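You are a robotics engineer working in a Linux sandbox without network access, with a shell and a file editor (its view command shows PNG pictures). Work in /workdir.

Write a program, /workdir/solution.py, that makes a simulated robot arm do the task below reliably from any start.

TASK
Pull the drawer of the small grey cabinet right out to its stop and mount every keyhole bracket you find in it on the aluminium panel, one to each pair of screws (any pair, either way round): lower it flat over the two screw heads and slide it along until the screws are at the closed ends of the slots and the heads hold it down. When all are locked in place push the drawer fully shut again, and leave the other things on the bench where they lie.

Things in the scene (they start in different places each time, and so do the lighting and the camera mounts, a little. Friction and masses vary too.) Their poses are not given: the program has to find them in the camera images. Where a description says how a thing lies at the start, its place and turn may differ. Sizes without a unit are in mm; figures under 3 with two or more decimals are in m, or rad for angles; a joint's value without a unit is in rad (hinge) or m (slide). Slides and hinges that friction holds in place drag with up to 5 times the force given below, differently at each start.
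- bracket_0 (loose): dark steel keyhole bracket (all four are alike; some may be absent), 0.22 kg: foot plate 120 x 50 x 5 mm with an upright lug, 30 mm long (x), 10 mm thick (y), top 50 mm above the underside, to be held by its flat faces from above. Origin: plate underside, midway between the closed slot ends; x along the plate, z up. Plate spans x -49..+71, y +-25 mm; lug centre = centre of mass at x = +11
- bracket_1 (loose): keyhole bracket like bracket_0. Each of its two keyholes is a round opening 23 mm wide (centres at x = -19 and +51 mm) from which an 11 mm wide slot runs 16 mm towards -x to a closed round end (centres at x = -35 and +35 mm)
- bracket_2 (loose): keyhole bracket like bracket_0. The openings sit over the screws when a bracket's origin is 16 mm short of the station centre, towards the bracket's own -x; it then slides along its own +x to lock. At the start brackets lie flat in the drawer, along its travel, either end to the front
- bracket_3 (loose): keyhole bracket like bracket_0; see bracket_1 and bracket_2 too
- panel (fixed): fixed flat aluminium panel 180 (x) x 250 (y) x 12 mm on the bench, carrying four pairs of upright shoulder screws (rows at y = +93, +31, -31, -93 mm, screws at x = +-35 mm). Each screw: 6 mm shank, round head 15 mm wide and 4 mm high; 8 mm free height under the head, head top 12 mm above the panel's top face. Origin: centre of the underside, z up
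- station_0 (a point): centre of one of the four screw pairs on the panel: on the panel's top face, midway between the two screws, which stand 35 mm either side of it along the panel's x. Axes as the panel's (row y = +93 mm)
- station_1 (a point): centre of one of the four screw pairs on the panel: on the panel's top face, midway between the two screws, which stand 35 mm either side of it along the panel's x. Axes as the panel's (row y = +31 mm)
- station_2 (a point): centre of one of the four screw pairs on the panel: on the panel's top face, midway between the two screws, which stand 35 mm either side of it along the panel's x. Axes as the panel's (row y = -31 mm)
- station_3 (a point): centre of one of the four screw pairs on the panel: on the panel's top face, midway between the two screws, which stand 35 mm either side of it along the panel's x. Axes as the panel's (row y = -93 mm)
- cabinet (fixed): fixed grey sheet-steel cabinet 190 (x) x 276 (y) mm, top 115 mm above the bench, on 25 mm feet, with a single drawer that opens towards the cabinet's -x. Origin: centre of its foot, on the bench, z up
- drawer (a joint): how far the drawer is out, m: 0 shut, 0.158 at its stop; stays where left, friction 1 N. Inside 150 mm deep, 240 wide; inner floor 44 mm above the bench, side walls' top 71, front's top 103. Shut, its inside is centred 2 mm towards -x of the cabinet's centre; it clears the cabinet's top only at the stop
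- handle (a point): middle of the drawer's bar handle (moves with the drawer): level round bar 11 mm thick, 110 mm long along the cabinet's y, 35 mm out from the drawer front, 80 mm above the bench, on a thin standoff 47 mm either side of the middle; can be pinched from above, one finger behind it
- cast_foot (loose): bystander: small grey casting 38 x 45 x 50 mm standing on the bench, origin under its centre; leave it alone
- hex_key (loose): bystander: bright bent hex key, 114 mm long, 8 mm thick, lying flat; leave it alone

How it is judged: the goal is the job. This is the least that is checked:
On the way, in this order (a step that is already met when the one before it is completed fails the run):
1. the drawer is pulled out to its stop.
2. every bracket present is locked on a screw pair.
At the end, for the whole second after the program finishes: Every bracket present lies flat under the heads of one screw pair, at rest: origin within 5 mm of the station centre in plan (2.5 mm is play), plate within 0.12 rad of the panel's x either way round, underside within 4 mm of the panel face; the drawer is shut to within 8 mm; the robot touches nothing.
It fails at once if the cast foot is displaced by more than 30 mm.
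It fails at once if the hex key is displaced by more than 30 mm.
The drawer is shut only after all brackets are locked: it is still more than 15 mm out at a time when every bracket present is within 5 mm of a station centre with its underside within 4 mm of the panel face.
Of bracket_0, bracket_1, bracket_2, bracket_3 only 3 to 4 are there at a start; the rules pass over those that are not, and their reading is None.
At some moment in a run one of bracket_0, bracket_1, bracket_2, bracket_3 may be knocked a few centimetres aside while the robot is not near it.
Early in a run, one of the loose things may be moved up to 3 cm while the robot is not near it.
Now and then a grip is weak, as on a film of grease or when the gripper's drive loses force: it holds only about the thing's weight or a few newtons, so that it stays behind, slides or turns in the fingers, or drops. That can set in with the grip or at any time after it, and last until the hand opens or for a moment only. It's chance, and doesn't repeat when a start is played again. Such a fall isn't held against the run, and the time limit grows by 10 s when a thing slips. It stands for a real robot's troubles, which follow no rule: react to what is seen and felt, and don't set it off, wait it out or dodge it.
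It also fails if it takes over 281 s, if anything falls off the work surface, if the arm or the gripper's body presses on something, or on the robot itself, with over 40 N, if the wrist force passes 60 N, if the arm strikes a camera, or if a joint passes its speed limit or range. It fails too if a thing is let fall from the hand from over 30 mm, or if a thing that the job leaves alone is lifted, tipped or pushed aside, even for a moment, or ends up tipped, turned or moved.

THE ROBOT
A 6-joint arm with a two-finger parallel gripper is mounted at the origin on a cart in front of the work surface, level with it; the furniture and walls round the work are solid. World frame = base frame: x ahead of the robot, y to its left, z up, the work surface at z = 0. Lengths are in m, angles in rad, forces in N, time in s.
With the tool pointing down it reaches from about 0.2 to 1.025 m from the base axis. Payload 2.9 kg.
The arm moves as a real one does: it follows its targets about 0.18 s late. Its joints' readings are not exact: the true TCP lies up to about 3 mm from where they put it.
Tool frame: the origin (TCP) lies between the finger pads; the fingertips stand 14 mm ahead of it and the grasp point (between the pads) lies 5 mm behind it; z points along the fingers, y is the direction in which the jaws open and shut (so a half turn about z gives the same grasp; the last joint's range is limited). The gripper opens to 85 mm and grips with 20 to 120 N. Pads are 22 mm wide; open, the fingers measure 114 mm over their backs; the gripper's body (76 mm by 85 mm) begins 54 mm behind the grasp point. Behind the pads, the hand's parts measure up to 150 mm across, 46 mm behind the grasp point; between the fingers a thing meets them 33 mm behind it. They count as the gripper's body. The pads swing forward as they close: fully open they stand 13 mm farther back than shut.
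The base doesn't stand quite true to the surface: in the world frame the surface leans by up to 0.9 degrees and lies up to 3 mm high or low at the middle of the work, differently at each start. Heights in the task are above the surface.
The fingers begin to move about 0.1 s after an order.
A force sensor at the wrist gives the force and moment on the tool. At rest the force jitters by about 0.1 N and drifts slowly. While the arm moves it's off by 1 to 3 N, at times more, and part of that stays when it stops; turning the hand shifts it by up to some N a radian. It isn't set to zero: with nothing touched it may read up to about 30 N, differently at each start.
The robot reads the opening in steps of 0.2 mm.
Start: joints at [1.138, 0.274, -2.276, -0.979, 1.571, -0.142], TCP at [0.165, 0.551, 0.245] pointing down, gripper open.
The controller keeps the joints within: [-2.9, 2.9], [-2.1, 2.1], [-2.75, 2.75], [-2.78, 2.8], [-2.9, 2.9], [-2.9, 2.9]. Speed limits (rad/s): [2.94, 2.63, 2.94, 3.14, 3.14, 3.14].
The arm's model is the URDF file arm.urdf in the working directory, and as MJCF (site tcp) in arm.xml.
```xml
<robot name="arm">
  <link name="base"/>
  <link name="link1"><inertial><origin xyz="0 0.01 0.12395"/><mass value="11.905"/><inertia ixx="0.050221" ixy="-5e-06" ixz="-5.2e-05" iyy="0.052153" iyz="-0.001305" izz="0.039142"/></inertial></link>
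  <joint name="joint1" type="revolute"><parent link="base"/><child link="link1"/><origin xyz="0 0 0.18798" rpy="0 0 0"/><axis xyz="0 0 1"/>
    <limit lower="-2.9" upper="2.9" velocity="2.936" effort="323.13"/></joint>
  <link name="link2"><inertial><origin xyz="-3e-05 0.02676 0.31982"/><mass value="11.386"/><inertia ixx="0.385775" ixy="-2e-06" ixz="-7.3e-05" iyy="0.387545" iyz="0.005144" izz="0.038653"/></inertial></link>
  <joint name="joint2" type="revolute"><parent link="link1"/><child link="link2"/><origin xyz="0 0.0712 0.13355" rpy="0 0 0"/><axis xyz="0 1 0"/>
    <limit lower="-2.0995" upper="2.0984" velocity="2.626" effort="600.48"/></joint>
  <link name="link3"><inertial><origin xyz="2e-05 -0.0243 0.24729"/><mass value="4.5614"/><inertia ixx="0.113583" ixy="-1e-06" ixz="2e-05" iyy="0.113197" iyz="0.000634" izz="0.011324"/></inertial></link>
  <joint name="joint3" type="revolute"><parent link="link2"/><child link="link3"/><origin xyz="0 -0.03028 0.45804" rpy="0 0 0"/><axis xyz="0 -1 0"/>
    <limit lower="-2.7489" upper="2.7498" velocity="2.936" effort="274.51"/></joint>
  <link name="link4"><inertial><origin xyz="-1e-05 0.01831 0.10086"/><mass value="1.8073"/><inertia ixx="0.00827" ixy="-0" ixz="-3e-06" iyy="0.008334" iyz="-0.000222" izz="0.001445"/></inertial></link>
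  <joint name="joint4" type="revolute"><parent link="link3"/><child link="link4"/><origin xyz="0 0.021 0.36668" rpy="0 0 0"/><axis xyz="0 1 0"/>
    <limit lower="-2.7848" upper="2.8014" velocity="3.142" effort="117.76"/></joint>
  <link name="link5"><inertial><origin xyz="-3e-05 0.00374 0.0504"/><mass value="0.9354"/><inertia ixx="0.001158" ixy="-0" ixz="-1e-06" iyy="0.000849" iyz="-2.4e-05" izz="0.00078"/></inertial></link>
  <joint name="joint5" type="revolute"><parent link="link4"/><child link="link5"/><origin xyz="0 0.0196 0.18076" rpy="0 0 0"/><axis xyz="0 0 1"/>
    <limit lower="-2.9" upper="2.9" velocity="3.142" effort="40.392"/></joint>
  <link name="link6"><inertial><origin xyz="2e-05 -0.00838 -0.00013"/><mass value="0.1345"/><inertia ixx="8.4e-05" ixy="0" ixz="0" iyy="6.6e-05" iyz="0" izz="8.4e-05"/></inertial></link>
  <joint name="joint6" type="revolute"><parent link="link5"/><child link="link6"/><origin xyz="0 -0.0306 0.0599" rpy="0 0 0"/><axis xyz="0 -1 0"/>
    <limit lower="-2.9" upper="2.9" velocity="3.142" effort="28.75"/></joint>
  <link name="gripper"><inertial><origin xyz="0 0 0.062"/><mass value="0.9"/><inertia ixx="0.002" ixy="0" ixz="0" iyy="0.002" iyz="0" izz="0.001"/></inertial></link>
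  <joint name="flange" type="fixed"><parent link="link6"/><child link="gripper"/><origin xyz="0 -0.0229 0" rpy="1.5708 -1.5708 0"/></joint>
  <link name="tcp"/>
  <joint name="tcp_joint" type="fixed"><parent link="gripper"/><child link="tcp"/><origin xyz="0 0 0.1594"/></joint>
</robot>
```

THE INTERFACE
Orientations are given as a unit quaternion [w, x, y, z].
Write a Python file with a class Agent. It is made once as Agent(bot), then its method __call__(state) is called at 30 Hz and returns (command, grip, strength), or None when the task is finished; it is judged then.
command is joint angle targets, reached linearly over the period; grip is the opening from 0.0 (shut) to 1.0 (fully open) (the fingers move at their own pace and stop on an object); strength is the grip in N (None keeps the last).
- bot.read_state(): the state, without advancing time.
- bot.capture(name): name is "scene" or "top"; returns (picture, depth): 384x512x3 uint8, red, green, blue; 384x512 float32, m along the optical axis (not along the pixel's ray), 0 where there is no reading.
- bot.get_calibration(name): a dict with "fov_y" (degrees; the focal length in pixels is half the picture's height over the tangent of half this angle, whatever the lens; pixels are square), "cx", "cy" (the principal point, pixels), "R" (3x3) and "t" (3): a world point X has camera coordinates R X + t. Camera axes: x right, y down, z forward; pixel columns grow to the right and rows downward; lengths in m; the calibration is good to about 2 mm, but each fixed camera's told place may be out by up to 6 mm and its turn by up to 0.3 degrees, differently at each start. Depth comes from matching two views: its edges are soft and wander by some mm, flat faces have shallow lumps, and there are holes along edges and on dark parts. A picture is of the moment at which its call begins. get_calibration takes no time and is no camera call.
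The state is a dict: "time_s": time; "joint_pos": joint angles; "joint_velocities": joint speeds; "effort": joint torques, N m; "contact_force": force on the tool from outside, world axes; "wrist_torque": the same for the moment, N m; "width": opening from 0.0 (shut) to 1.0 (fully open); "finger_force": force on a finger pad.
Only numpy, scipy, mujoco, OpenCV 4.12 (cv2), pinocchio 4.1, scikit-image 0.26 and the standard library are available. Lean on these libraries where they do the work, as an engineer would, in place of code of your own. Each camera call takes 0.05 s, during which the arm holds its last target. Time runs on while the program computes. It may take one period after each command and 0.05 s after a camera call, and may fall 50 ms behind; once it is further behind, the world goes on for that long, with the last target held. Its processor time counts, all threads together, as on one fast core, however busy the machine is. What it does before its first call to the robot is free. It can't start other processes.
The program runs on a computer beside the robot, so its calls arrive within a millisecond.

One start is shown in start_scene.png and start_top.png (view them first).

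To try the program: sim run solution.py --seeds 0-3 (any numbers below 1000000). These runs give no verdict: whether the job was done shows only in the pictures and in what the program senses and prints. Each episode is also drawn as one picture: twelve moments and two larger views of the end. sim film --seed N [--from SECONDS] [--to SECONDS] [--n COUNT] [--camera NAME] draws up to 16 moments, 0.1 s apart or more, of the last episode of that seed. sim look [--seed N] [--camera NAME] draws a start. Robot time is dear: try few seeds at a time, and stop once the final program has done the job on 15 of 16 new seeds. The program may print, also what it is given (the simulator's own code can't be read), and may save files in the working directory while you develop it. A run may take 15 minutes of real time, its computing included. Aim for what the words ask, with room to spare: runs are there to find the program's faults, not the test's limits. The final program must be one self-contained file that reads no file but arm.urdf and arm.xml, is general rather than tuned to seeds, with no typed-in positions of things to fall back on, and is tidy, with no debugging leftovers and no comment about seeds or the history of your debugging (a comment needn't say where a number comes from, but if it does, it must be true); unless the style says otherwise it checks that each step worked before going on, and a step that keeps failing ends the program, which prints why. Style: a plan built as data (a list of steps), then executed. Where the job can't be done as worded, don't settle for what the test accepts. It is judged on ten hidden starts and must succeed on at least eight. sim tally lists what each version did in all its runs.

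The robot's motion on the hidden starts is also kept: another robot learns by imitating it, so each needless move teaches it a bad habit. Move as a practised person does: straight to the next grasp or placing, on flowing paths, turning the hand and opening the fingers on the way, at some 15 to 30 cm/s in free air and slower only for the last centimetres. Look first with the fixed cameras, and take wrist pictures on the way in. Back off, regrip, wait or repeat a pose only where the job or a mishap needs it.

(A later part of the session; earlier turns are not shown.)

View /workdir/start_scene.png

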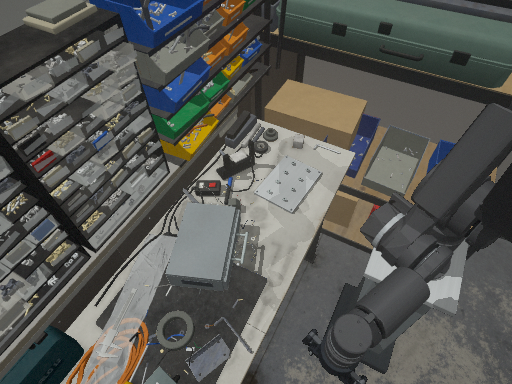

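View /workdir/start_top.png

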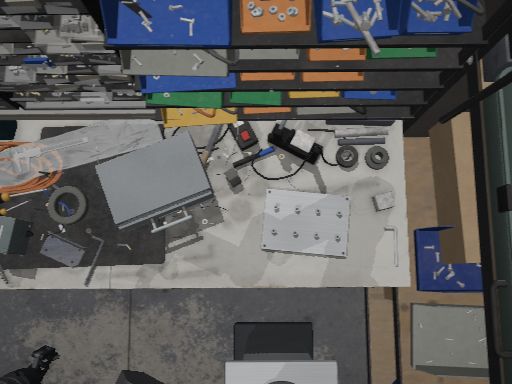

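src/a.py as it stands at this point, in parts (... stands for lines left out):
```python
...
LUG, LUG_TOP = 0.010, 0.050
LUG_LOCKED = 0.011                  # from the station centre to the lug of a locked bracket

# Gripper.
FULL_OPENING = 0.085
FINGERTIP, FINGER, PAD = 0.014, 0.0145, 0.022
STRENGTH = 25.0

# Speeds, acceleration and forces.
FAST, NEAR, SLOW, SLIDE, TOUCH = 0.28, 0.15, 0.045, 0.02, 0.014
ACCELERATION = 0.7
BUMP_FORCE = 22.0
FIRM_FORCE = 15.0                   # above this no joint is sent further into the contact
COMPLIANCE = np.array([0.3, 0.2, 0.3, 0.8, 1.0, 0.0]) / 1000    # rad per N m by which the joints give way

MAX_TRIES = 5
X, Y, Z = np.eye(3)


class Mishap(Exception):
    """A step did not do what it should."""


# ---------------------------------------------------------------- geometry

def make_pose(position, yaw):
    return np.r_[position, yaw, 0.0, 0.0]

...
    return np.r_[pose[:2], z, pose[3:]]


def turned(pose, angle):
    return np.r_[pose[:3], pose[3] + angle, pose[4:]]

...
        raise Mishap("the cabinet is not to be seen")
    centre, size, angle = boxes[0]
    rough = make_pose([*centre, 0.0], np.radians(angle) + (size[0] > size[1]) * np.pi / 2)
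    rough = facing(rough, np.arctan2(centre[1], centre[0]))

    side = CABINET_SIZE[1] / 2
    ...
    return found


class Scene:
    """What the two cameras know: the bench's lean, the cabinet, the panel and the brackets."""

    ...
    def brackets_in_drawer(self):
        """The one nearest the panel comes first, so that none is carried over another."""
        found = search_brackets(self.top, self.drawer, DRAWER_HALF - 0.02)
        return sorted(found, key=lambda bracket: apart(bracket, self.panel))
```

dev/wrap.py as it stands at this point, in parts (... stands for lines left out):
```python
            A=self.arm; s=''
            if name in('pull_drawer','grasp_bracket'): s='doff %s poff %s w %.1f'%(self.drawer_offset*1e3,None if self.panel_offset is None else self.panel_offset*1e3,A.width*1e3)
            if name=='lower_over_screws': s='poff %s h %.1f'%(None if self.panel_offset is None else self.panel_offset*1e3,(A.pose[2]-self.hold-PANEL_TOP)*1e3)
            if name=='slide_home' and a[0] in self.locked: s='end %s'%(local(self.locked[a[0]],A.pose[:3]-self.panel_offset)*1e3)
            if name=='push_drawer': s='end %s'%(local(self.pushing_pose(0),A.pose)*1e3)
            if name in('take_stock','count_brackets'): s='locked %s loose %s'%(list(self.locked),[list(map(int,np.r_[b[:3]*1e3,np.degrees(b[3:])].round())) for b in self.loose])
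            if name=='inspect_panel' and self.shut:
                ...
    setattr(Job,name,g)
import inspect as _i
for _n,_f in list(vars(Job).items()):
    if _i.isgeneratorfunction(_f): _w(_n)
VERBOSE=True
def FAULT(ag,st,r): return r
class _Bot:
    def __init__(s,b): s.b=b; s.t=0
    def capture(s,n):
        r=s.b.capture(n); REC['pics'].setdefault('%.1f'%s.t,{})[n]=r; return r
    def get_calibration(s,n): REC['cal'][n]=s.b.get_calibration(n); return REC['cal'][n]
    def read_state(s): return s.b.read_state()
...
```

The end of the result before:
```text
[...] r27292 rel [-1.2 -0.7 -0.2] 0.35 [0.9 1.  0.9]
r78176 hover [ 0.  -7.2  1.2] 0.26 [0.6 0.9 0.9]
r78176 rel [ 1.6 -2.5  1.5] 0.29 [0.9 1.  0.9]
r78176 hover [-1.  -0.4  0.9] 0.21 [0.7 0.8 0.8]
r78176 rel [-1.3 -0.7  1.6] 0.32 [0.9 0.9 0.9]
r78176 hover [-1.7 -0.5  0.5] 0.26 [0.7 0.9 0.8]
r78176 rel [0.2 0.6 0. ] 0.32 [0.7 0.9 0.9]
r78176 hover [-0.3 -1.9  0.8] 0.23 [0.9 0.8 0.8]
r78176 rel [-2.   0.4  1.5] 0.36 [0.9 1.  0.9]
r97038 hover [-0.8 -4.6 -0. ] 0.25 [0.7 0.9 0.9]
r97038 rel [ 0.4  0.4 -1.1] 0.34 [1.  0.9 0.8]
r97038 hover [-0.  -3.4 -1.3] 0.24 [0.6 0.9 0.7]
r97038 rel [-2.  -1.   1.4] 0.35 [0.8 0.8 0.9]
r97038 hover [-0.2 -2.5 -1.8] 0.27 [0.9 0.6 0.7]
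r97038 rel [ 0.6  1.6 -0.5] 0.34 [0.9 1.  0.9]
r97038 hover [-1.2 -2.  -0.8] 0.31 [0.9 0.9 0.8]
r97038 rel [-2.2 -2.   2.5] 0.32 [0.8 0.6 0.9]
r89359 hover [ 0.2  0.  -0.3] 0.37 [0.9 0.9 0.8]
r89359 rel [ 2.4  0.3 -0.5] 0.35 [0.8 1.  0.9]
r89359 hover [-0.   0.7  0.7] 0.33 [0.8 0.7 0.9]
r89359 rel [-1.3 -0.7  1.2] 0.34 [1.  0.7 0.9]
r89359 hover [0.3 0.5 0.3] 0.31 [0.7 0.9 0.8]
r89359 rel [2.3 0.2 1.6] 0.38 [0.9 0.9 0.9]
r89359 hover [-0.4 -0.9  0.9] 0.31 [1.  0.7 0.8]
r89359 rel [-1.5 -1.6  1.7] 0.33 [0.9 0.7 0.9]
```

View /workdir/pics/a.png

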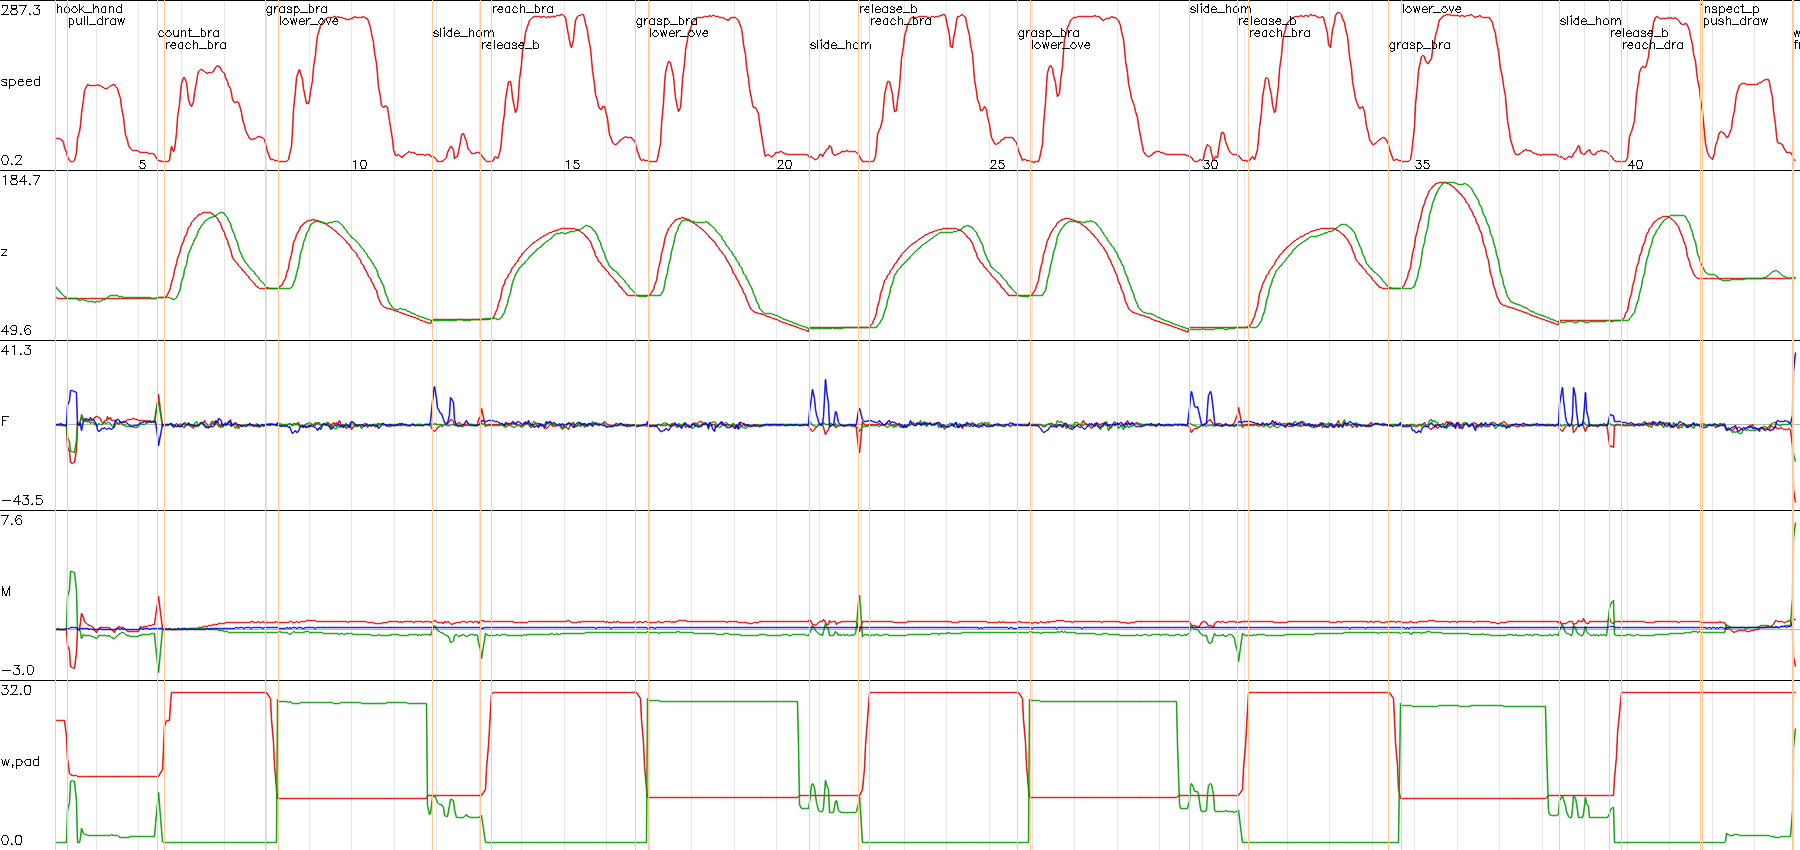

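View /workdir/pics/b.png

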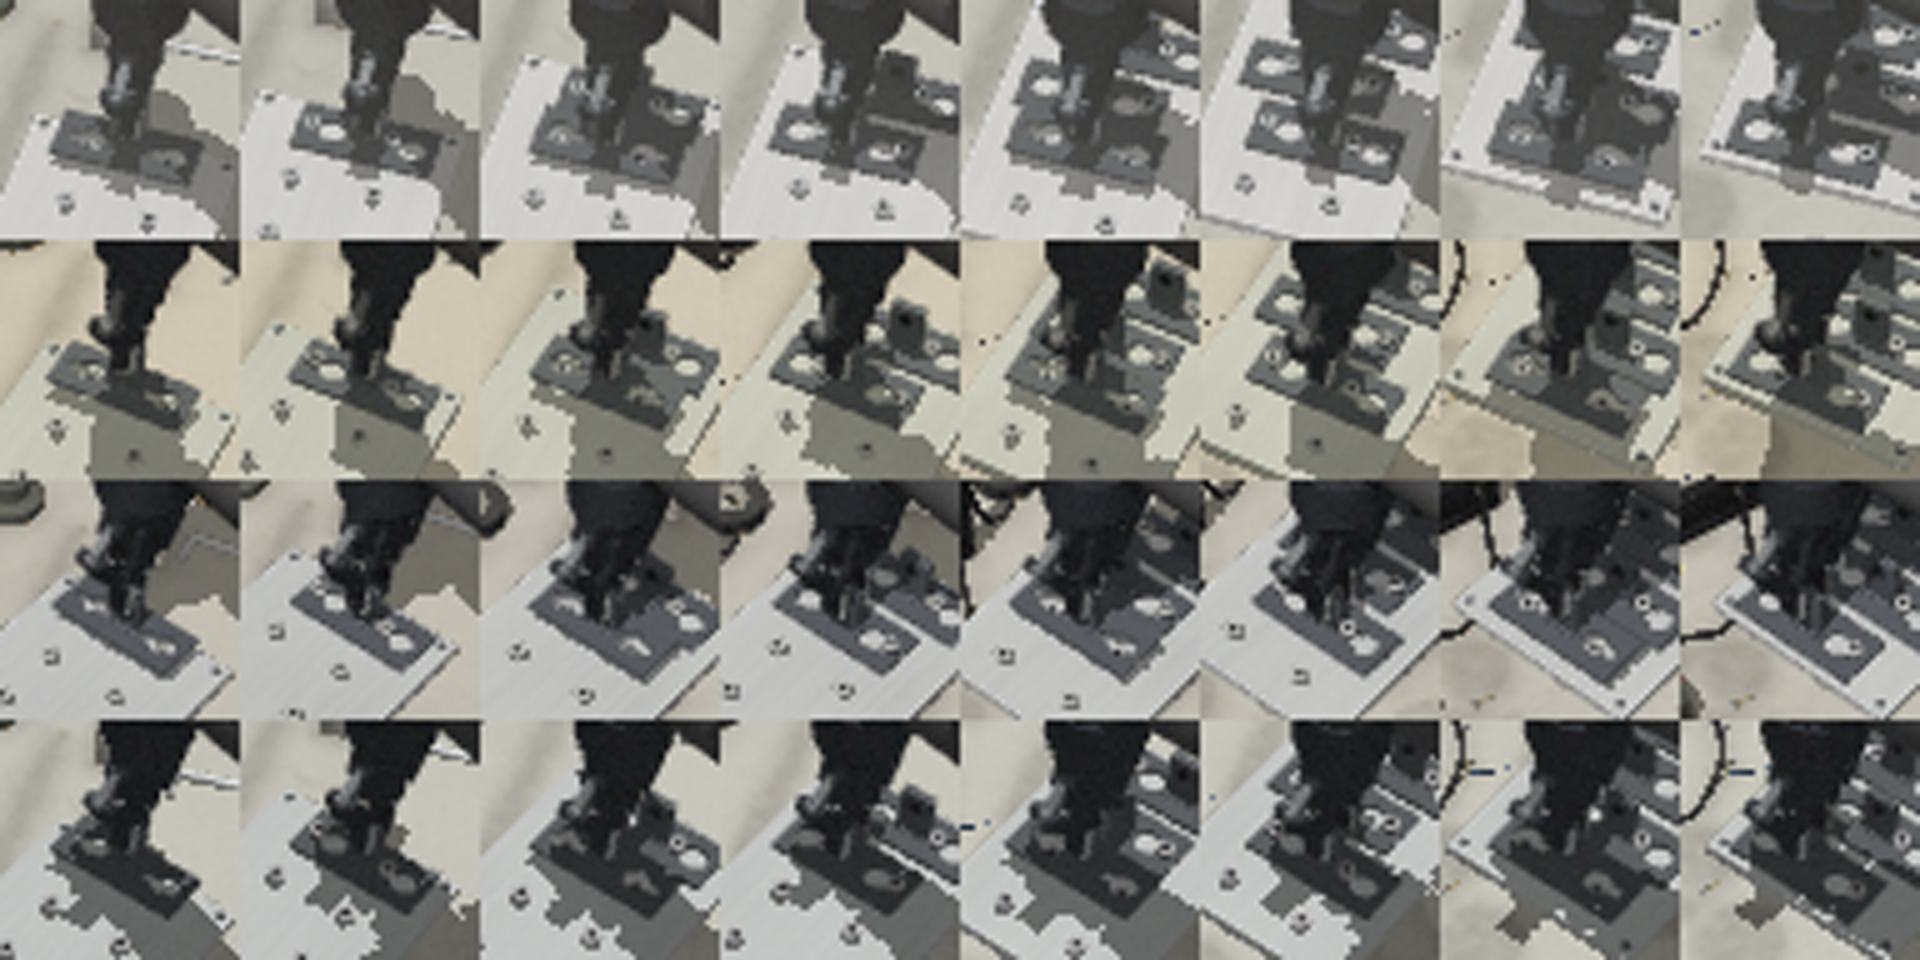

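```bash
cd /workdir/dev; python3 - <<'E'
from ed import *
between('b.py',"    def bracket_on(","    def all_brackets","")
sub('a.py',"class Scene:",'''def edges_in_hand(grip):
    """The bracket's edges in the hand's frame. grip = the TCP's x, z and pitch in the bracket's frame."""
    return local(np.array([grip[0], 0.0, grip[1], 0.0, 0.0, grip[2]]), EDGES)


GRIPS = np.mgrid[-0.012:0.0121:0.003, 0.024:0.067:0.003, -0.42:0.421:0.07].reshape(3, -1).T
GRIP_EDGES = np.stack([edges_in_hand(grip) for grip in GRIPS], axis=1)


def find_grip(camera, hand):
    """How the bracket sits in the fingers, or None if it can't be made out."""
    def score(edges):
        return camera.contrast(hand, edges).clip(-0.2, 0.5).mean(-1)

    grip = climb(lambda g: score(edges_in_hand(g)), GRIPS[score(GRIP_EDGES).argmax()], np.array([0.002, 0.002, 0.04]))
    return grip if (camera.contrast(hand, edges_in_hand(grip)) > 0.08).mean() > 0.6 else None


class Scene:''','''class Mishap(Exception):
    """A step did not do what it should."""
''','''class Mishap(Exception):
    """A step did not do what it should."""


class Reaim(Mishap):
    """A look on the way has changed the step's goal: it carries on from where the hand is."""
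''',"MAX_TRIES = 5","MAX_TRIES = 6")
sub('b.py',"[line(start, poses[0], FAST), Leg","[line(start, poses[0], NEAR), Leg","min(0.035, apart","min(0.045, apart",
'''        position, rotation = self.forward(self.joint_target)
        self.target = make_pose(position, np.arctan2(rotation[1, 0], rotation[0, 0]))
''','''        self.target = self.pose_at(self.joint_target)
''',"np.r_[self.forward(self.joints)[0], self.target[3:]]","facing(self.pose_at(self.joints), self.target[3])",
"    def jacobian(self):",'''    def pose_at(self, joints):
        """The hand's pose, with its z up the fingers and its y across the jaws."""
        position, rotation = self.forward(joints)
        lean = Rotation.align_vectors(-rotation[:, 2], Z)[0]
        heading = lean.apply(rotation[:, 0], inverse=True)
        return np.r_[position, np.arctan2(heading[1], heading[0]), lean.as_rotvec()[:2]]

    def jacobian(self):''',
"        self.opening = FULL_OPENING\n","        self.limits = self.model.jnt_range.T + [[0.02], [-0.02]]\n        self.opening = FULL_OPENING\n",
'''        low, high = self.model.jnt_range.T
        return (joints + self.give).clip(low + 0.012, high - 0.012),''','''        return (joints + self.give).clip(*self.limits),''',
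'''    def inverse(self, pose, joints):
''','''    def inverse(self, pose, joints):
        """Where a joint's range runs out, the hand leans a little and keeps its place."""
        weights = np.repeat([1.0, 0.02], 3)
''',"            joints = joints + np.linalg.solve(self.jacobian(), error)\n",'''            joints = joints + optimize.lsq_linear(self.jacobian() * weights[:, None], error * weights,
                                                  self.limits - joints, method="bvls").x
''','''                self.target = self.pose
                return True''','''                self.halt()
                return True''','''                self.target = self.pose
                raise''','''                self.halt()
                raise''',"    def straight(",'''    def halt(self):
        self.target = np.r_[self.pose[:3], self.target[3:]]

    def straight(''')
s=open('/workdir/src/b.py').read(); open('/workdir/src/b.py','w').write(s[:s.index('# ---------------------------------------------------------------- the job')])
E
cat > ../src/c.py <<'E'
# ---------------------------------------------------------------- the job

Step = namedtuple("Step", "action arguments", defaults=[()])
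HANDLE_OPENING, LUG_OPENING = 0.026, 0.032
HOOKED = BAR + 0.003                # the bar has play, so that the arm does not fight the drawer's runners
EASED = LUG - 0.0002                # the pads press lightly and let the bracket find its place
FEELING_SHIFTS = (0.0, 0.004, -0.004, 0.0075, -0.0075)
NOTABLE_SLIP = np.array([0.004, 0.008, 0.06])


def corrected(offset, hand, bracket):
    """The camera-to-hand offset, given that this bracket was seen midway between the fingers."""
    across = axes(at_level(hand))[:, 1]
    return offset + across * ((hand[:3] - bracket[:3] - offset) @ across)


class Job:
    """The state of the work, the plan that follows from it, and the steps."""

    def __init__(self, arm, scene):
        self.arm, self.scene = arm, scene
        self.pulled = self.shut = self.finished = False
        self.drawer_out = 0.0
        self.count = 0                  # brackets present
        self.loose = []                 # poses of the brackets still to mount, in order
        self.locked = {}                # station number -> pose of its bracket
        self.last_lock = None           # station number and pose of the hand as it let go there
        self.held = None                # pose in which the bracket in the hand was grasped
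        self.half_turns = 0.0           # that bracket's yaw less the hand's
        self.grip = None                # the TCP's x, z and pitch in that bracket's frame
        self.slipped = False            # whether it has shifted in the fingers
        self.seated = False             # whether its keyholes are on the screws
        # What to add to a place as the cameras see it to get there with the hand.
        self.drawer_offset = np.zeros(3)
        self.panel_offset = None

    # ---- plans

    def plan(self):
        """The steps that can be laid down from what is known now."""
        if not self.pulled:
            return [Step(self.reach_handle), Step(self.pull_drawer), Step(self.count_brackets)]
        steps = []
        for number, seated in self.assign_stations():
            steps += [Step(self.reach_bracket), Step(self.grasp_bracket)]
            steps += [] if seated else [Step(self.lower_over_screws, (number,))]
            steps += [Step(self.slide_home, (number,)), Step(self.release_bracket)]
        if len(self.locked) + len(self.loose) < self.count:
            return steps + self.recovery_plan()
        if not self.shut:
            steps += [Step(self.reach_handle), Step(self.inspect_panel), Step(self.push_drawer)]
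        return steps + [Step(self.withdraw), Step(self.inspect_panel), Step(self.finish)]

    def recovery_plan(self):
        steps = [Step(self.put_back)] if self.held is not None and not (self.seated or self.shut) else []
        steps += [Step(self.let_go)]
        return steps + ([Step(self.stand_clear), Step(self.take_stock)] if self.pulled else [])

    def assign_stations(self):
        """(station, already on its screws) for each loose bracket; the far stations are filled first."""
        seats = [self.seat_of(bracket) for bracket in self.loose]
        free = [n for n in range(len(ROWS)) if n not in self.locked and n not in seats][:seats.count(None)]
        return [(free.pop(), False) if seat is None else (seat, True) for seat in seats]

    def seat_of(self, bracket):
        return next((n for n, station in enumerate(self.scene.stations) if on_screws(bracket, station)), None)

    # ---- shared pieces

    def route(self, end):
        """Legs to `end` that clear the furniture and the other brackets."""
        scene = self.scene
        drawer = along(scene.drawer, (TRAVEL - self.drawer_out) * X)
        boxes = [Box(along(scene.cabinet, 0.008 * X), CABINET_SIZE / 2 - (0.008, 0.0), CABINET_TOP),
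                 Box(drawer, DRAWER_HALF + 0.01, WALL_TOP),
                 Box(along(drawer, (FRONT_X + 0.01) * X), (0.008, CABINET_SIZE[1] / 2), FRONT_TOP),
                 Box(along(drawer, HANDLE[0] * X), (0.01, 0.055), HANDLE[2] + BAR),
                 Box(scene.panel, (0.05, 0.11), PANEL_TOP + HEAD_HEIGHT)]
        boxes += [Box(b, (0.017, 0.008), b[2] + LUG_TOP) for b in [*self.loose, *self.locked.values()]]
        half, drop = (PAD / 2, self.arm.opening / 2 + FINGER), FINGERTIP
        if self.held is not None:
            half, drop = PLATE_HALF, self.grip[1] + PLATE_HALF[0] * abs(self.grip[2])
        outline = grid((-1, -1), (1, 1), -drop, 0.5).reshape(-1, 3) * [*half, 1.0]
        return arch(self.arm.target, end, outline, boxes)

    def offset_at(self, pose):
        if self.panel_offset is None or apart(pose, self.scene.drawer) < apart(pose, self.scene.panel):
            return self.drawer_offset
        return self.panel_offset

    def hand_for(self, bracket):
        """The hand's pose that puts the held bracket in this level pose."""
        hand = moved(along(bracket, (self.grip[0], 0.0, self.grip[1])), self.offset_at(bracket))
        hand[4:] = self.grip[2] * axes(bracket)[:2, 1]
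        return turned(hand, wrap(hand[3] - self.half_turns - self.arm.target[3], 2 * np.pi)
                      + self.arm.target[3] - hand[3])

    def check_held(self):
        if self.arm.width < LUG * 0.7:
            self.held = None
            raise Mishap("the bracket has slipped out of the fingers")

    def look_at_grip(self, notable):
        """Looks how the bracket sits in the fingers; takes note and returns True if that has changed."""
        self.scene.side.shoot()
        hand = turned(moved(self.arm.pose, -self.offset_at(self.scene.panel)), self.half_turns)
        grip = find_grip(self.scene.side, hand)
        if grip is None or (abs(grip - self.grip) < notable).all():
            return False
        self.grip, self.slipped = grip, True
        return True

    # ---- the drawer

    def handle_pose(self, out):
        pose = moved(along(self.scene.cabinet, HANDLE - out * X), self.drawer_offset)
        return facing(turned(pose, np.pi / 2), 0.8 * self.arm.target[3] + 0.2 * bearing(pose))

    def reach_handle(self):
        """Lowers the fingers either side of the bar, with more care while its place is known only by sight."""
        arm = self.arm
        handle = self.handle_pose(self.drawer_out)
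        above = at_height(handle, FRONT_TOP + FINGERTIP + 0.006)
        arm.opening = HANDLE_OPENING
        legs = self.route(above) + [line(above, handle, SLOW if self.pulled else WARY)]
        if (yield from arm.follow(legs, lambda: arm.landed(handle, 6.0), in_air=True)):
            on_front = arm.pose[2] - FINGERTIP > FRONT_TOP - 0.009
            self.drawer_offset = self.drawer_offset + (-0.008 if on_front else 0.005) * axes(self.scene.cabinet)[:, 0]
            raise Mishap(f"a finger came down on the {'drawer front' if on_front else 'handle'}")

    def run_drawer(self, out):
        """Takes the drawer to one end of its travel, closing the fingers round the bar as it sets off."""
        arm = self.arm
        start, end = arm.target, self.handle_pose(out)
        sense = 1.0 if out else -1.0
        ahead = -sense * axes(self.scene.cabinet)[:, 0]

        def way_left():
            return (end - arm.pose)[:3] @ ahead + (arm.width - BAR) / 2

        def stopped():
            arm.opening = np.clip(HANDLE_OPENING + 0.004 - apart(arm.pose, start), HOOKED, HANDLE_OPENING)
            self.drawer_out = np.clip(out - sense * way_left(), 0.0, TRAVEL)
            return way_left() < (0.005 if self.pulled else 0.012) and -arm.force @ ahead > STOP_FORCE

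        taken_up = moved(start, 0.008 * ahead)
        nearly = moved(end, -min(0.004 if self.pulled else 0.008, (end - taken_up)[:3] @ ahead) * ahead)
        legs = [line(start, taken_up, SLOW if way_left() > 0.03 else TOUCH), line(taken_up, nearly, NEAR),
                line(nearly, moved(end, 0.02 * ahead), TOUCH)]
        if not (yield from arm.follow(legs, stopped)):
            raise Mishap("the end of the drawer's travel was not felt")
        self.drawer_offset = self.drawer_offset - way_left() * ahead
        self.drawer_out = out
        arm.opening = HANDLE_OPENING

    def pull_drawer(self):
        yield from self.run_drawer(TRAVEL)
        self.pulled = True

    def push_drawer(self):
        yield from self.run_drawer(0.0)
        self.shut = True
        yield from self.arm.open_to(HANDLE_OPENING - 0.002)

    def count_brackets(self):
        yield
        self.scene.top.shoot()
        self.loose = self.scene.brackets_in_drawer()
        self.count = max(len(self.loose), FEWEST_BRACKETS)
        yield from self.arm.open_to(HANDLE_OPENING)
        if len(self.loose) < self.count:
            raise Mishap(f"only {len(self.loose)} brackets are to be seen in the drawer")

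    # ---- mounting a bracket

    def reach_bracket(self):
        """Brings the open fingers round the next lug, with a last look at it on the way."""
        arm, scene, bracket = self.arm, self.scene, self.loose[0]
        beside_wall = 0.065 < abs(local(scene.drawer, bracket)[1]) < DRAWER_HALF[1] + 0.06
        self.grip = np.array([0.0, 0.045 if beside_wall else 0.038, 0.0])
        grasp = facing(moved(along(bracket, self.grip[1] * Z), self.offset_at(bracket)), bearing(bracket))
        above = along(grasp, (LUG_TOP + FINGERTIP + 0.006 - self.grip[1]) * Z)
        look_due = scene.stowed(bracket) and apart(arm.pose, bracket) > 0.25

        def landed():
            nonlocal look_due
            if look_due and apart(arm.pose, bracket) < 0.19:
                look_due = False
                scene.top.shoot()
                if not shows_bracket(scene.top, bracket) or apart(fit_flat_bracket(scene.top, bracket), bracket) > 0.002:
                    self.update_drawer()
                    raise Reaim("the bracket has moved")
            return arm.landed(grasp, 6.0)

        arm.opening = LUG_OPENING
        legs = self.route(above) + [line(above, grasp, SLOW if scene.stowed(bracket) else WARY)]
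        if (yield from arm.follow(legs, landed, in_air=True, linger=0.1)):
            raise Mishap("a finger came down on something beside the lug")

    def update_drawer(self):
        found = self.scene.brackets_in_drawer()
        if len(found) != len(self.loose):
            raise Mishap(f"{len(found)} brackets are to be seen in the drawer, not {len(self.loose)}")
        self.loose = found

    def grasp_bracket(self):
        """The fingers centre the lug; how far that moves the first bracket shows how far out the aim is."""
        arm, side, bracket = self.arm, self.scene.side, self.loose[0]
        learning = self.panel_offset is None and self.scene.stowed(bracket)
        arm.opening = 0.0
        yield
        if learning:
            side.shoot()
            before = track_bracket(side, bracket)
        self.learn_from_last_lock()
        yield from arm.wait(0.8, lambda: arm.width < LUG)
        yield
        if abs(arm.width - LUG) > 0.002:
            raise Mishap(f"the fingers closed to {arm.width * 1000:.0f} mm, not on a lug")
        self.held, self.half_turns = self.loose.pop(0), bracket[3] - arm.target[3]
        self.slipped, self.seated = False, self.seat_of(bracket) is not None
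        if learning:
            side.shoot()
            after = track_bracket(side, before)
            if shows_bracket(side, after, 0.3):
                self.drawer_offset = corrected(self.drawer_offset, arm.pose, bracket + after - before)

    def learn_from_last_lock(self):
        """The panel is in plain view now: where the last bracket lies shows where the hand really was."""
        if self.last_lock is None:
            return
        (number, hand), self.last_lock = self.last_lock, None
        self.scene.top.shoot()
        seen = track_bracket(self.scene.top, self.locked[number])
        if shows_bracket(self.scene.top, seen):
            self.panel_offset = corrected(self.offset_at(seen), hand, seen)

    def locked_pose(self, number):
        """Pose of the held bracket once locked on a station, turned no more than it has to be."""
        station = self.scene.stations[number]
        hand = facing(station, 0.8 * self.arm.target[3] + 0.2 * bearing(station))
        return along(turned(hand, self.half_turns), LUG_LOCKED * X)

    def lower_over_screws(self, number):
        """Carries the bracket over and lowers it to the panel, feeling sideways if it lands on the heads."""
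        arm = self.arm
        entry = along(self.locked_pose(number), (0.0005 - SLOT) * X)
        look_due = apart(arm.pose, entry) > 0.11 or not self.slipped

        def touched():
            nonlocal look_due
            self.check_held()
            if look_due and apart(arm.pose, entry) < 0.11 and arm.target[2] < arm.pose[2] - 0.002:
                look_due = False
                if self.look_at_grip(NOTABLE_SLIP):
                    raise Reaim("the bracket has shifted in the fingers")
            if apart(arm.pose, seat) < 0.01 and arm.target[2] < arm.pose[2] < seat[2] + HEAD_HEIGHT / 2:
                arm.opening = EASED
            return arm.landed(seat, 3.0)

        shifts = deque(FEELING_SHIFTS)
        for attempt in range(len(FEELING_SHIFTS) + 1):
            aside = shifts[0] * axes(entry)[:, 1]
            seat = self.hand_for(moved(entry, aside))
            above = moved(seat, (HEAD_HEIGHT + (0.007 if self.slipped or self.panel_offset is None else 0.004)) * Z)
            arm.opening = 0.0
            if attempt:
                lifted = at_height(arm.target, max(above[2], arm.target[2] + 0.005))
                above = at_height(above, lifted[2])
                legs = [line(arm.target, lifted, WARY), line(lifted, above, TOUCH)]
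            else:
                legs = self.route(above)
            legs.append(line(above, moved(seat, -0.008 * Z), TOUCH))
            felt = yield from arm.follow(legs, touched, in_air=not attempt)

            as_expected = felt and abs(arm.pose[2] - seat[2]) < HEAD_HEIGHT / 2
            shifted = not as_expected and self.look_at_grip(NOTABLE_SLIP * 0.7)
            height = arm.pose[2] - self.hand_for(entry)[2]
            if height < HEAD_HEIGHT / 2:
                trusted = felt and not self.slipped and self.scene.stowed(self.held)
                self.panel_offset = self.offset_at(entry) + aside + trusted * height * Z
                self.seated = True
                return
            if not shifted:
                shifts.rotate(-1)
        raise Mishap("the keyholes would not go over the screw heads")

    def slide_home(self, number):
        """Slides the bracket until the screws are felt, or else seen, at the closed ends of the slots."""
        arm, side = self.arm, self.scene.side
        locked = self.locked_pose(number)
        ahead = axes(locked)[:, 0]
        arm.opening = EASED
        arm.target = at_height(arm.target, arm.pose[2] + 0.0012)
        home = np.r_[self.hand_for(locked)[:2], arm.target[2:]]

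        def beyond():
            return (arm.pose - home)[:3] @ ahead

        def stopped():
            rubbing = 0.5 * np.linalg.norm(np.cross(arm.force, ahead))
            return -arm.force @ ahead - rubbing > (3.5 if beyond() > -0.003 else 6.0)

        felt = yield from arm.follow([line(arm.target, moved(home, 0.012 * ahead), SLIDE)], stopped)
        self.last_lock = number, arm.pose
        locked = along(locked, PLAY * X)
        if not felt or beyond() < -0.001 or self.slipped:
            yield from arm.open_to(LUG_OPENING)
            side.shoot()
            seen = track_bracket(side, locked)
            if not (shows_bracket(side, seen, 0.45) and is_locked(seen, self.scene.stations[number])):
                raise Mishap("the bracket has not gone home")
        self.locked[number], self.held = locked, None

    def release_bracket(self):
        """Lets go and, while the fingers open, looks where the next bracket lies now."""
        self.arm.opening = LUG_OPENING
        yield
        if self.loose and all(map(self.scene.stowed, self.loose)):
            self.scene.top.shoot()
            self.update_drawer()
        yield from self.arm.open_to(LUG_OPENING)

    # ---- finishing

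    def inspect_panel(self):
        scene = self.scene
        scene.top.shoot()
        for number, expected in self.locked.items():
            seen = track_bracket(scene.top, expected)
            if not (shows_bracket(scene.top, seen) and is_locked(seen, scene.stations[number])):
                raise Mishap("a mounted bracket does not look locked")
        yield
        if not self.shut and scene.brackets_in_drawer():
            raise Mishap("there is still a bracket in the drawer")

    def withdraw(self):
        """Ends above the handle, touching nothing and out of the cameras' view of the panel."""
        end = at_height(self.handle_pose(0.0), CABINET_TOP + 0.035)
        yield from self.arm.follow(self.route(end), in_air=True, linger=0.1)

    def finish(self):
        self.finished = True
        yield

    # ---- after a mishap

    def put_back(self):
        """Sets the held bracket down on a free part of the drawer's floor, to be grasped afresh."""
        arm, scene = self.arm, self.scene
        spots = [along(scene.drawer, y * Y) for y in np.linspace(-0.085, 0.085, 35)]
        spot = max(spots, key=lambda s: (min([0.065] + [apart(s, b) for b in self.loose]), -apart(s, scene.panel)))
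        seat = self.hand_for(turned(facing(spot, bearing(spot)), self.half_turns))
        above = moved(seat, 0.015 * Z)
        legs = self.route(above) + [line(above, moved(seat, -0.01 * Z), TOUCH)]
        arm.opening, self.held = 0.0, None
        yield from arm.follow(legs, lambda: arm.landed(seat, 3.0), in_air=True)

    def let_go(self):
        yield from self.arm.open_to(max(self.arm.opening, HANDLE_OPENING))

    def stand_clear(self):
        """Up and back towards the base, from where both cameras see the drawer, the panel and all between."""
        arm = self.arm
        heading = bearing(self.scene.drawer + self.scene.panel)
        clear = along(make_pose(0.33 * Z, heading), 0.36 * X)
        raised = at_height(arm.target, max(arm.target[2], CABINET_TOP + 0.015))
        legs = [line(arm.target, raised, NEAR), bend(raised, moved(raised, 0.07 * Z), clear, FAST)]
        yield from arm.follow(legs, in_air=True, linger=0.15)

    def take_stock(self):
        """Finds the brackets anew. Strays come first in the new order, the uppermost before all."""
        scene = self.scene
        yield
        scene.top.shoot()
        scene.side.shoot()
        found = scene.all_brackets()
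        covered = {n: b for n, b in self.locked.items()
                   if any(apart(b, other) < 0.08 and other[2] > b[2] + 0.003 for other in found)}
        self.locked, self.loose, self.last_lock = covered, [], None
        for bracket in found:
            seat = self.seat_of(bracket)
            if seat is not None and is_locked(bracket, scene.stations[seat]):
                self.locked[seat] = bracket
            else:
                self.loose.append(bracket)
        self.loose.sort(key=lambda b: (scene.stowed(b), -b[2], apart(b, scene.panel)))
        del self.loose[len(ROWS) - len(self.locked):]
        self.count = max(self.count, len(self.locked) + len(self.loose))
        if not self.loose and len(self.locked) < self.count:
            raise Mishap("a bracket is nowhere to be seen standing on its plate")


class Agent:
    """Executes the job's steps, one period of motion per call."""

    def __init__(self, bot):
        self.bot = bot
        self.arm = Arm()
        self.work = None

    def __call__(self, state):
        if self.work is None:
            self.work = self.execute(state)
        else:
            self.arm.sense(state)
        try:
            next(self.work)
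        except StopIteration:
            return None
        return self.arm.command()

    def execute(self, state):
        try:
            scene = Scene(self.bot)
        except Mishap as mishap:
            print(f"Giving up: {mishap}.")
            return
        self.arm.start(state, scene.lean, scene.origin)
        job, steps, failures = Job(self.arm, scene), deque(), Counter()
        while not job.finished:
            steps = steps or deque(job.plan())
            step = steps.popleft()
            try:
                yield from step.action(*step.arguments)
            except Mishap as mishap:
                name = step.action.__name__
                print(f"{self.arm.time:.1f} s, {name}: {mishap}.")
                failures[name, len(job.locked)] += 1
                if failures[name, len(job.locked)] >= MAX_TRIES:
                    print(f"Giving up: {name} has failed {MAX_TRIES} times.")
                    return
                steps = deque([step, *steps] if isinstance(mishap, Reaim) else job.recovery_plan())
        print(f"Done: {len(job.locked)} brackets locked and the drawer shut.")
E
python3 - <<'E'
from ed import *
sub('a.py',"FAST, NEAR, SLOW, SLIDE, TOUCH = 0.28, 0.15, 0.045, 0.02, 0.014","FAST, NEAR, SLOW, WARY, SLIDE, TOUCH = 0.28, 0.15, 0.05, 0.025, 0.02, 0.014",
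"BUMP_FORCE = 22.0\n","BUMP_FORCE = 22.0\nSTOP_FORCE = 10.0                   # more than the drawer's friction can be\n",
"def turned(",'''def at_level(pose):
    return make_pose(pose[:3], pose[3])


def bearing(pose):
    """Direction from the base: with this yaw the last joint is in the middle of its range."""
    return np.arctan2(pose[1], pose[0])


def turned(''',"facing(rough, np.arctan2(centre[1], centre[0]))","facing(rough, bearing(rough))",
"\n# Gripper.","FEWEST_BRACKETS = 3\n\n# Gripper.","sorted(found, key=lambda bracket","sorted(found[:len(ROWS)], key=lambda bracket")
between('b.py',"    def in_drawer","    def all_brackets",'''    def stowed(self, bracket):
        """Whether it was found lying flat on the drawer's floor."""
        return abs(bracket[2] - self.drawer[2]) < 1e-6

''')
sub('b.py',"def headroom(",'''def bend(start, corner, end, speed):
    t = np.linspace(0.0, 1.0, 61)[1:, None]
    return Leg((1 - t) ** 2 * start + 2 * t * (1 - t) * corner + t * t * end, speed)


def headroom(''',"    bend = np.linalg","    curvature = np.linalg","(bend + 1e-6)","(curvature + 1e-6)")
between('b.py',"    def straight(","    def open_to",'''    def landed(self, goal, force):
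        """Whether something bears the hand up with this force on its way down to `goal`."""
        return (self.force[2] > force and self.target[2] < self.pose[2]
                and np.linalg.norm(self.pose[:3] - goal[:3]) < force * 0.009)

''')
sub('b.py',"def landed(self, goal, force):","def landed(self, goal, force, within):","on its way down to `goal`","on the last of its way down to `goal`","force * 0.009","within")
s=open('/workdir/src/c.py').read().replace(", 6.0), in_air",", 6.0, 0.055), in_air").replace("landed(grasp, 6.0)","landed(grasp, 6.0, 0.055)").replace("landed(seat, 3.0)","landed(seat, 3.0, 0.027)"); open('/workdir/src/c.py','w').write(s)
s=open('wrap.py').read().replace("self.hold","self.grip[1]").replace("'end %s'%(local(self.pushing_pose(0),A.pose)*1e3)","'doff %s'%(self.drawer_offset*1e3)").replace("if _i.isgeneratorfunction(_f)","if _i.isgeneratorfunction(_f) and _n!='run_drawer'").replace("A.pose[:3]-self.panel_offset","A.pose[:3]-self.offset_at(A.pose)")
s=s.replace("VERBOSE=True","""VERBOSE=True
_fg=find_grip
def find_grip(c,h):
    g=_fg(c,h)
    if VERBOSE or g is None: print('     grip',None if g is None else (g-REC['job'].grip)*[1e3,1e3,57.3])
    return g""")
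open('wrap.py','w').write(s)
E
cd ..; sed -i 's#src/b.py#src/b.py src/c.py#' dev/mk.sh; sh dev/mk.sh; sim run dbg.py --seeds 2,4,5
```

```text
seed 2: ran (60.43 s, 0.49 s of it while the program computed)
  peaks (forces smoothed over 0.04 s; joint_speed as a share of its limit): {'wrist_N': 35.14, 'joint_speed': 0.46}
  printed:
      [6.2 pull_drawer] doff [-2.9 -0.6  0. ] poff None w 14.0
      [6.3 count_brackets] locked [] loose [[522, 245, 44, 194, 0, 0], [517, 304, 44, 11, 0, 0], [497, 359, 44, 193, 0, 0], [483, 416, 44, 10, 0, 0]]
      [9.0 grasp_bracket] doff [-2.2 -3.5  0. ] poff None w 9.3
         grip [-0.2  3.6 -0. ]
      [12.9 lower_over_screws] poff [-2.2 -3.5  2.9] h 2.9
      [14.0 slide_home] end [ 0.2 -0.  46.3]
      [17.9 grasp_bracket] doff [-2.2 -3.5  0. ] poff [-2.1 -2.8  2.9] w 9.5
      [18.4 lower_over_screws] poff [-2.1 -2.8  2.9] h 63.6
    18.4 s, lower_over_screws: the bracket has slipped out of the fingers.
      [20.5 take_stock] locked [3] loose [[482, 414, 50, 11, 2, 3], [516, 305, 44, 11, 0, 0], [497, 359, 44, 193, 0, 0]]
      [24.1 grasp_bracket] doff [-2.2 -3.5  0. ] poff [-2.1 -2.8  2.9] w 9.5
         grip [3.6 6.9 4. ]
      [26.4 lower_over_screws] poff [-2.1 -2.8  2.9] h 71.6
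    26.4 s, lower_over_screws: the bracket has shifted in the fingers.
      [28.8 lower_over_screws] poff [-2.1 -2.8  2.9] h 2.2
      [30.1 slide_home] end [ 3.2 -0.7 52.3]
      [33.6 grasp_bracket] doff [-2.2 -3.5  0. ] poff [-2.1 -2.9  2.9] w 9.5
      [34.1 lower_over_screws] poff [-2.1 -2.9  2.9] h 63.7
    34.1 s, lower_over_screws: the bracket has slipped out of the fingers.
      [36.2 take_stock] locked [2, 3] loose [[515, 305, 44, 11, 0, 0], [497, 359, 44, 193, 0, 0]]
      [39.3 grasp_bracket] doff [-2.2 -3.5  0. ] poff [-2.1 -2.9  2.9] w 9.5
         grip [-1.   1.   0.5]
      [43.0 lower_over_screws] poff [-2.1 -2.9  2.1] h 2.1
      [44.2 slide_home] end [ 0.3 -0.7 39. ]
      [47.9 grasp_bracket] doff [-2.2 -3.5  0. ] poff [-2.1 -2.6  2.1] w 9.5
         grip [0.5 3.1 0.2]
      [51.6 lower_over_screws] poff [-2.1 -2.6  1.5] h 1.5
      [52.7 slide_home] end [-0.1  1.5 39.4]
      [58.1 push_drawer] doff [-1.6 -3.3  0. ]
      [59.1 inspect_panel]  2:[ 0.6 -1.1] 0deg q0.94 3:[ 2.1 -1.4] 1deg q0.91 1:[ 0.3 -0.9] -0deg q0.92 0:[1.6 1.4] -0deg q0.90
    Done: 4 brackets locked and the drawer shut.
      r97038 {'count_brackets': 24, 'slide_home': 24, 'release_bracket': 14, 'push_drawer': 39} q3min -2.649
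seed 4: ran (51.01 s, 0.78 s of it while the program computed)
  peaks (forces smoothed over 0.04 s; joint_speed as a share of its limit): {'wrist_N': 46.63, 'joint_speed': 0.48}
  printed:
      [5.9 pull_drawer] doff [2.5 0.5 0. ] poff None w 14.0
      [6.1 count_brackets] locked [] loose [[546, 255, 44, 190, 0, 0], [536, 312, 44, 12, 0, 0], [518, 366, 44, 192, 0, 0]]
      [8.8 grasp_bracket] doff [2.2 2.7 0. ] poff None w 9.5
      [9.3 lower_over_screws] poff None h 61.3
    9.3 s, lower_over_screws: the bracket has slipped out of the fingers.
      [11.4 take_stock] locked [] loose [[545, 253, 37, 190, -3, 0], [536, 313, 36, 13, -2, 1], [518, 367, 35, 192, -2, 0]]
      [14.8 grasp_bracket] doff [2.2 2.7 0. ] poff None w 9.6
         grip [ 0.  -4.3  1.2]
         grip [-1.9 -4.9  0.7]
      [19.0 lower_over_screws] poff [2.2 2.7 0. ] h -6.1
      [20.0 slide_home] end [-3.3  0.2 39.8]
      [24.2 grasp_bracket] doff [2.2 2.7 0. ] poff [2.  1.8 0. ] w 9.6
         grip [ 1.  -6.1  0.3]
         grip [ 2.2 -6.4  0.1]
      [28.2 lower_over_screws] poff [2.  1.8 0. ] h 0.1
    29.8 s, slide_home: the bracket has not gone home.
      [32.1 take_stock] locked [1, 2] loose [[518, 367, 35, 192, -2, 0]]
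      [36.1 grasp_bracket] doff [2.2 2.7 0. ] poff [2.  1.8 0. ] w 9.6
         grip [-0.6 -6.7  0.6]
         grip [-2.9 -6.2 -0.8]
      [40.1 lower_over_screws] poff [2.  1.8 0. ] h -0.5
    41.4 s, slide_home: the bracket has not gone home.
      [43.6 take_stock] locked [1, 2, 0] loose []
      [48.7 push_drawer] doff [2.8 2.8 0. ]
      [49.7 inspect_panel]  1:[ 0.9 -0.5] 0deg q0.95 2:[ 1.2 -0.5] -0deg q0.91 0:[1.1 0.4] 0deg q0.87
    Done: 3 brackets locked and the drawer shut.
      r19027 {'pull_drawer': 14, 'count_brackets': 23, 'grasp_bracket': 22, 'slide_home': 26, 'push_drawer': 50, 'withdraw': 14} q3min -2.599
seed 5: ran (49.03 s, 0.12 s of it while the program computed)
  peaks (forces smoothed over 0.04 s; joint_speed as a share of its limit): {'wrist_N': 48.56, 'joint_speed': 0.48}
  printed:
      [6.3 pull_drawer] doff [-2.5 -0.7  0. ] poff None w 14.0
      [6.4 count_brackets] locked [] loose [[549, 263, 44, 192, 0, 0], [533, 319, 44, 12, 0, 0], [518, 378, 44, 196, 0, 0], [499, 432, 44, 13, 0, 0]]
      [9.2 grasp_bracket] doff [-3.4  3.5  0. ] poff None w 9.3
         grip [-0.1  2.1  0.7]
      [13.2 lower_over_screws] poff [-3.4  3.5  1.8] h 1.8
      [14.1 slide_home] end [-3.1 -0.2 45.8]
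      [18.1 grasp_bracket] doff [-3.4  3.5  0. ] poff [-3.7  2.3  1.8] w 9.5
         grip [ 2.  -1.  -0.2]
      [22.0 lower_over_screws] poff [-3.7  2.3  1.4] h 1.4
      [23.2 slide_home] end [ 2.5 -0.2 39.1]
      [27.3 grasp_bracket] doff [-3.4  3.5  0. ] poff [-3.7  2.4  1.4] w 9.5
         grip [-1.8  0.4  1.1]
      [31.2 lower_over_screws] poff [-3.7  2.4  1. ] h 1.0
      [32.2 slide_home] end [-3.   0.2 39.2]
      [36.1 grasp_bracket] doff [-3.4  3.5  0. ] poff [-3.6  2.6  1. ] w 9.3
         grip [ 3.2  0.7 -0.5]
      [40.0 lower_over_screws] poff [-3.6  2.6  0.6] h 0.6
      [41.3 slide_home] end [ 3.   0.  46.2]
      [46.7 push_drawer] doff [-2.8  3.7  0. ]
      [47.7 inspect_panel]  3:[ 1.6 -1.3] -1deg q0.92 2:[ 0.5 -0.1] -1deg q0.96 1:[1.8 0.5] -0deg q0.90 0:[ 0.6 -0.4] -0deg q0.99
    Done: 4 brackets locked and the drawer shut.
      r3803 {'pull_drawer': 13, 'count_brackets': 24, 'slide_home': 23, 'release_bracket': 16, 'push_drawer': 52} q3min -2.569
seed 2 drawn, picture: /workdir/pics/film_19_2.png
seed 4 drawn, picture: /workdir/pics/film_19_4.png
seed 5 drawn, picture: /workdir/pics/film_19_5.png
3 run
```

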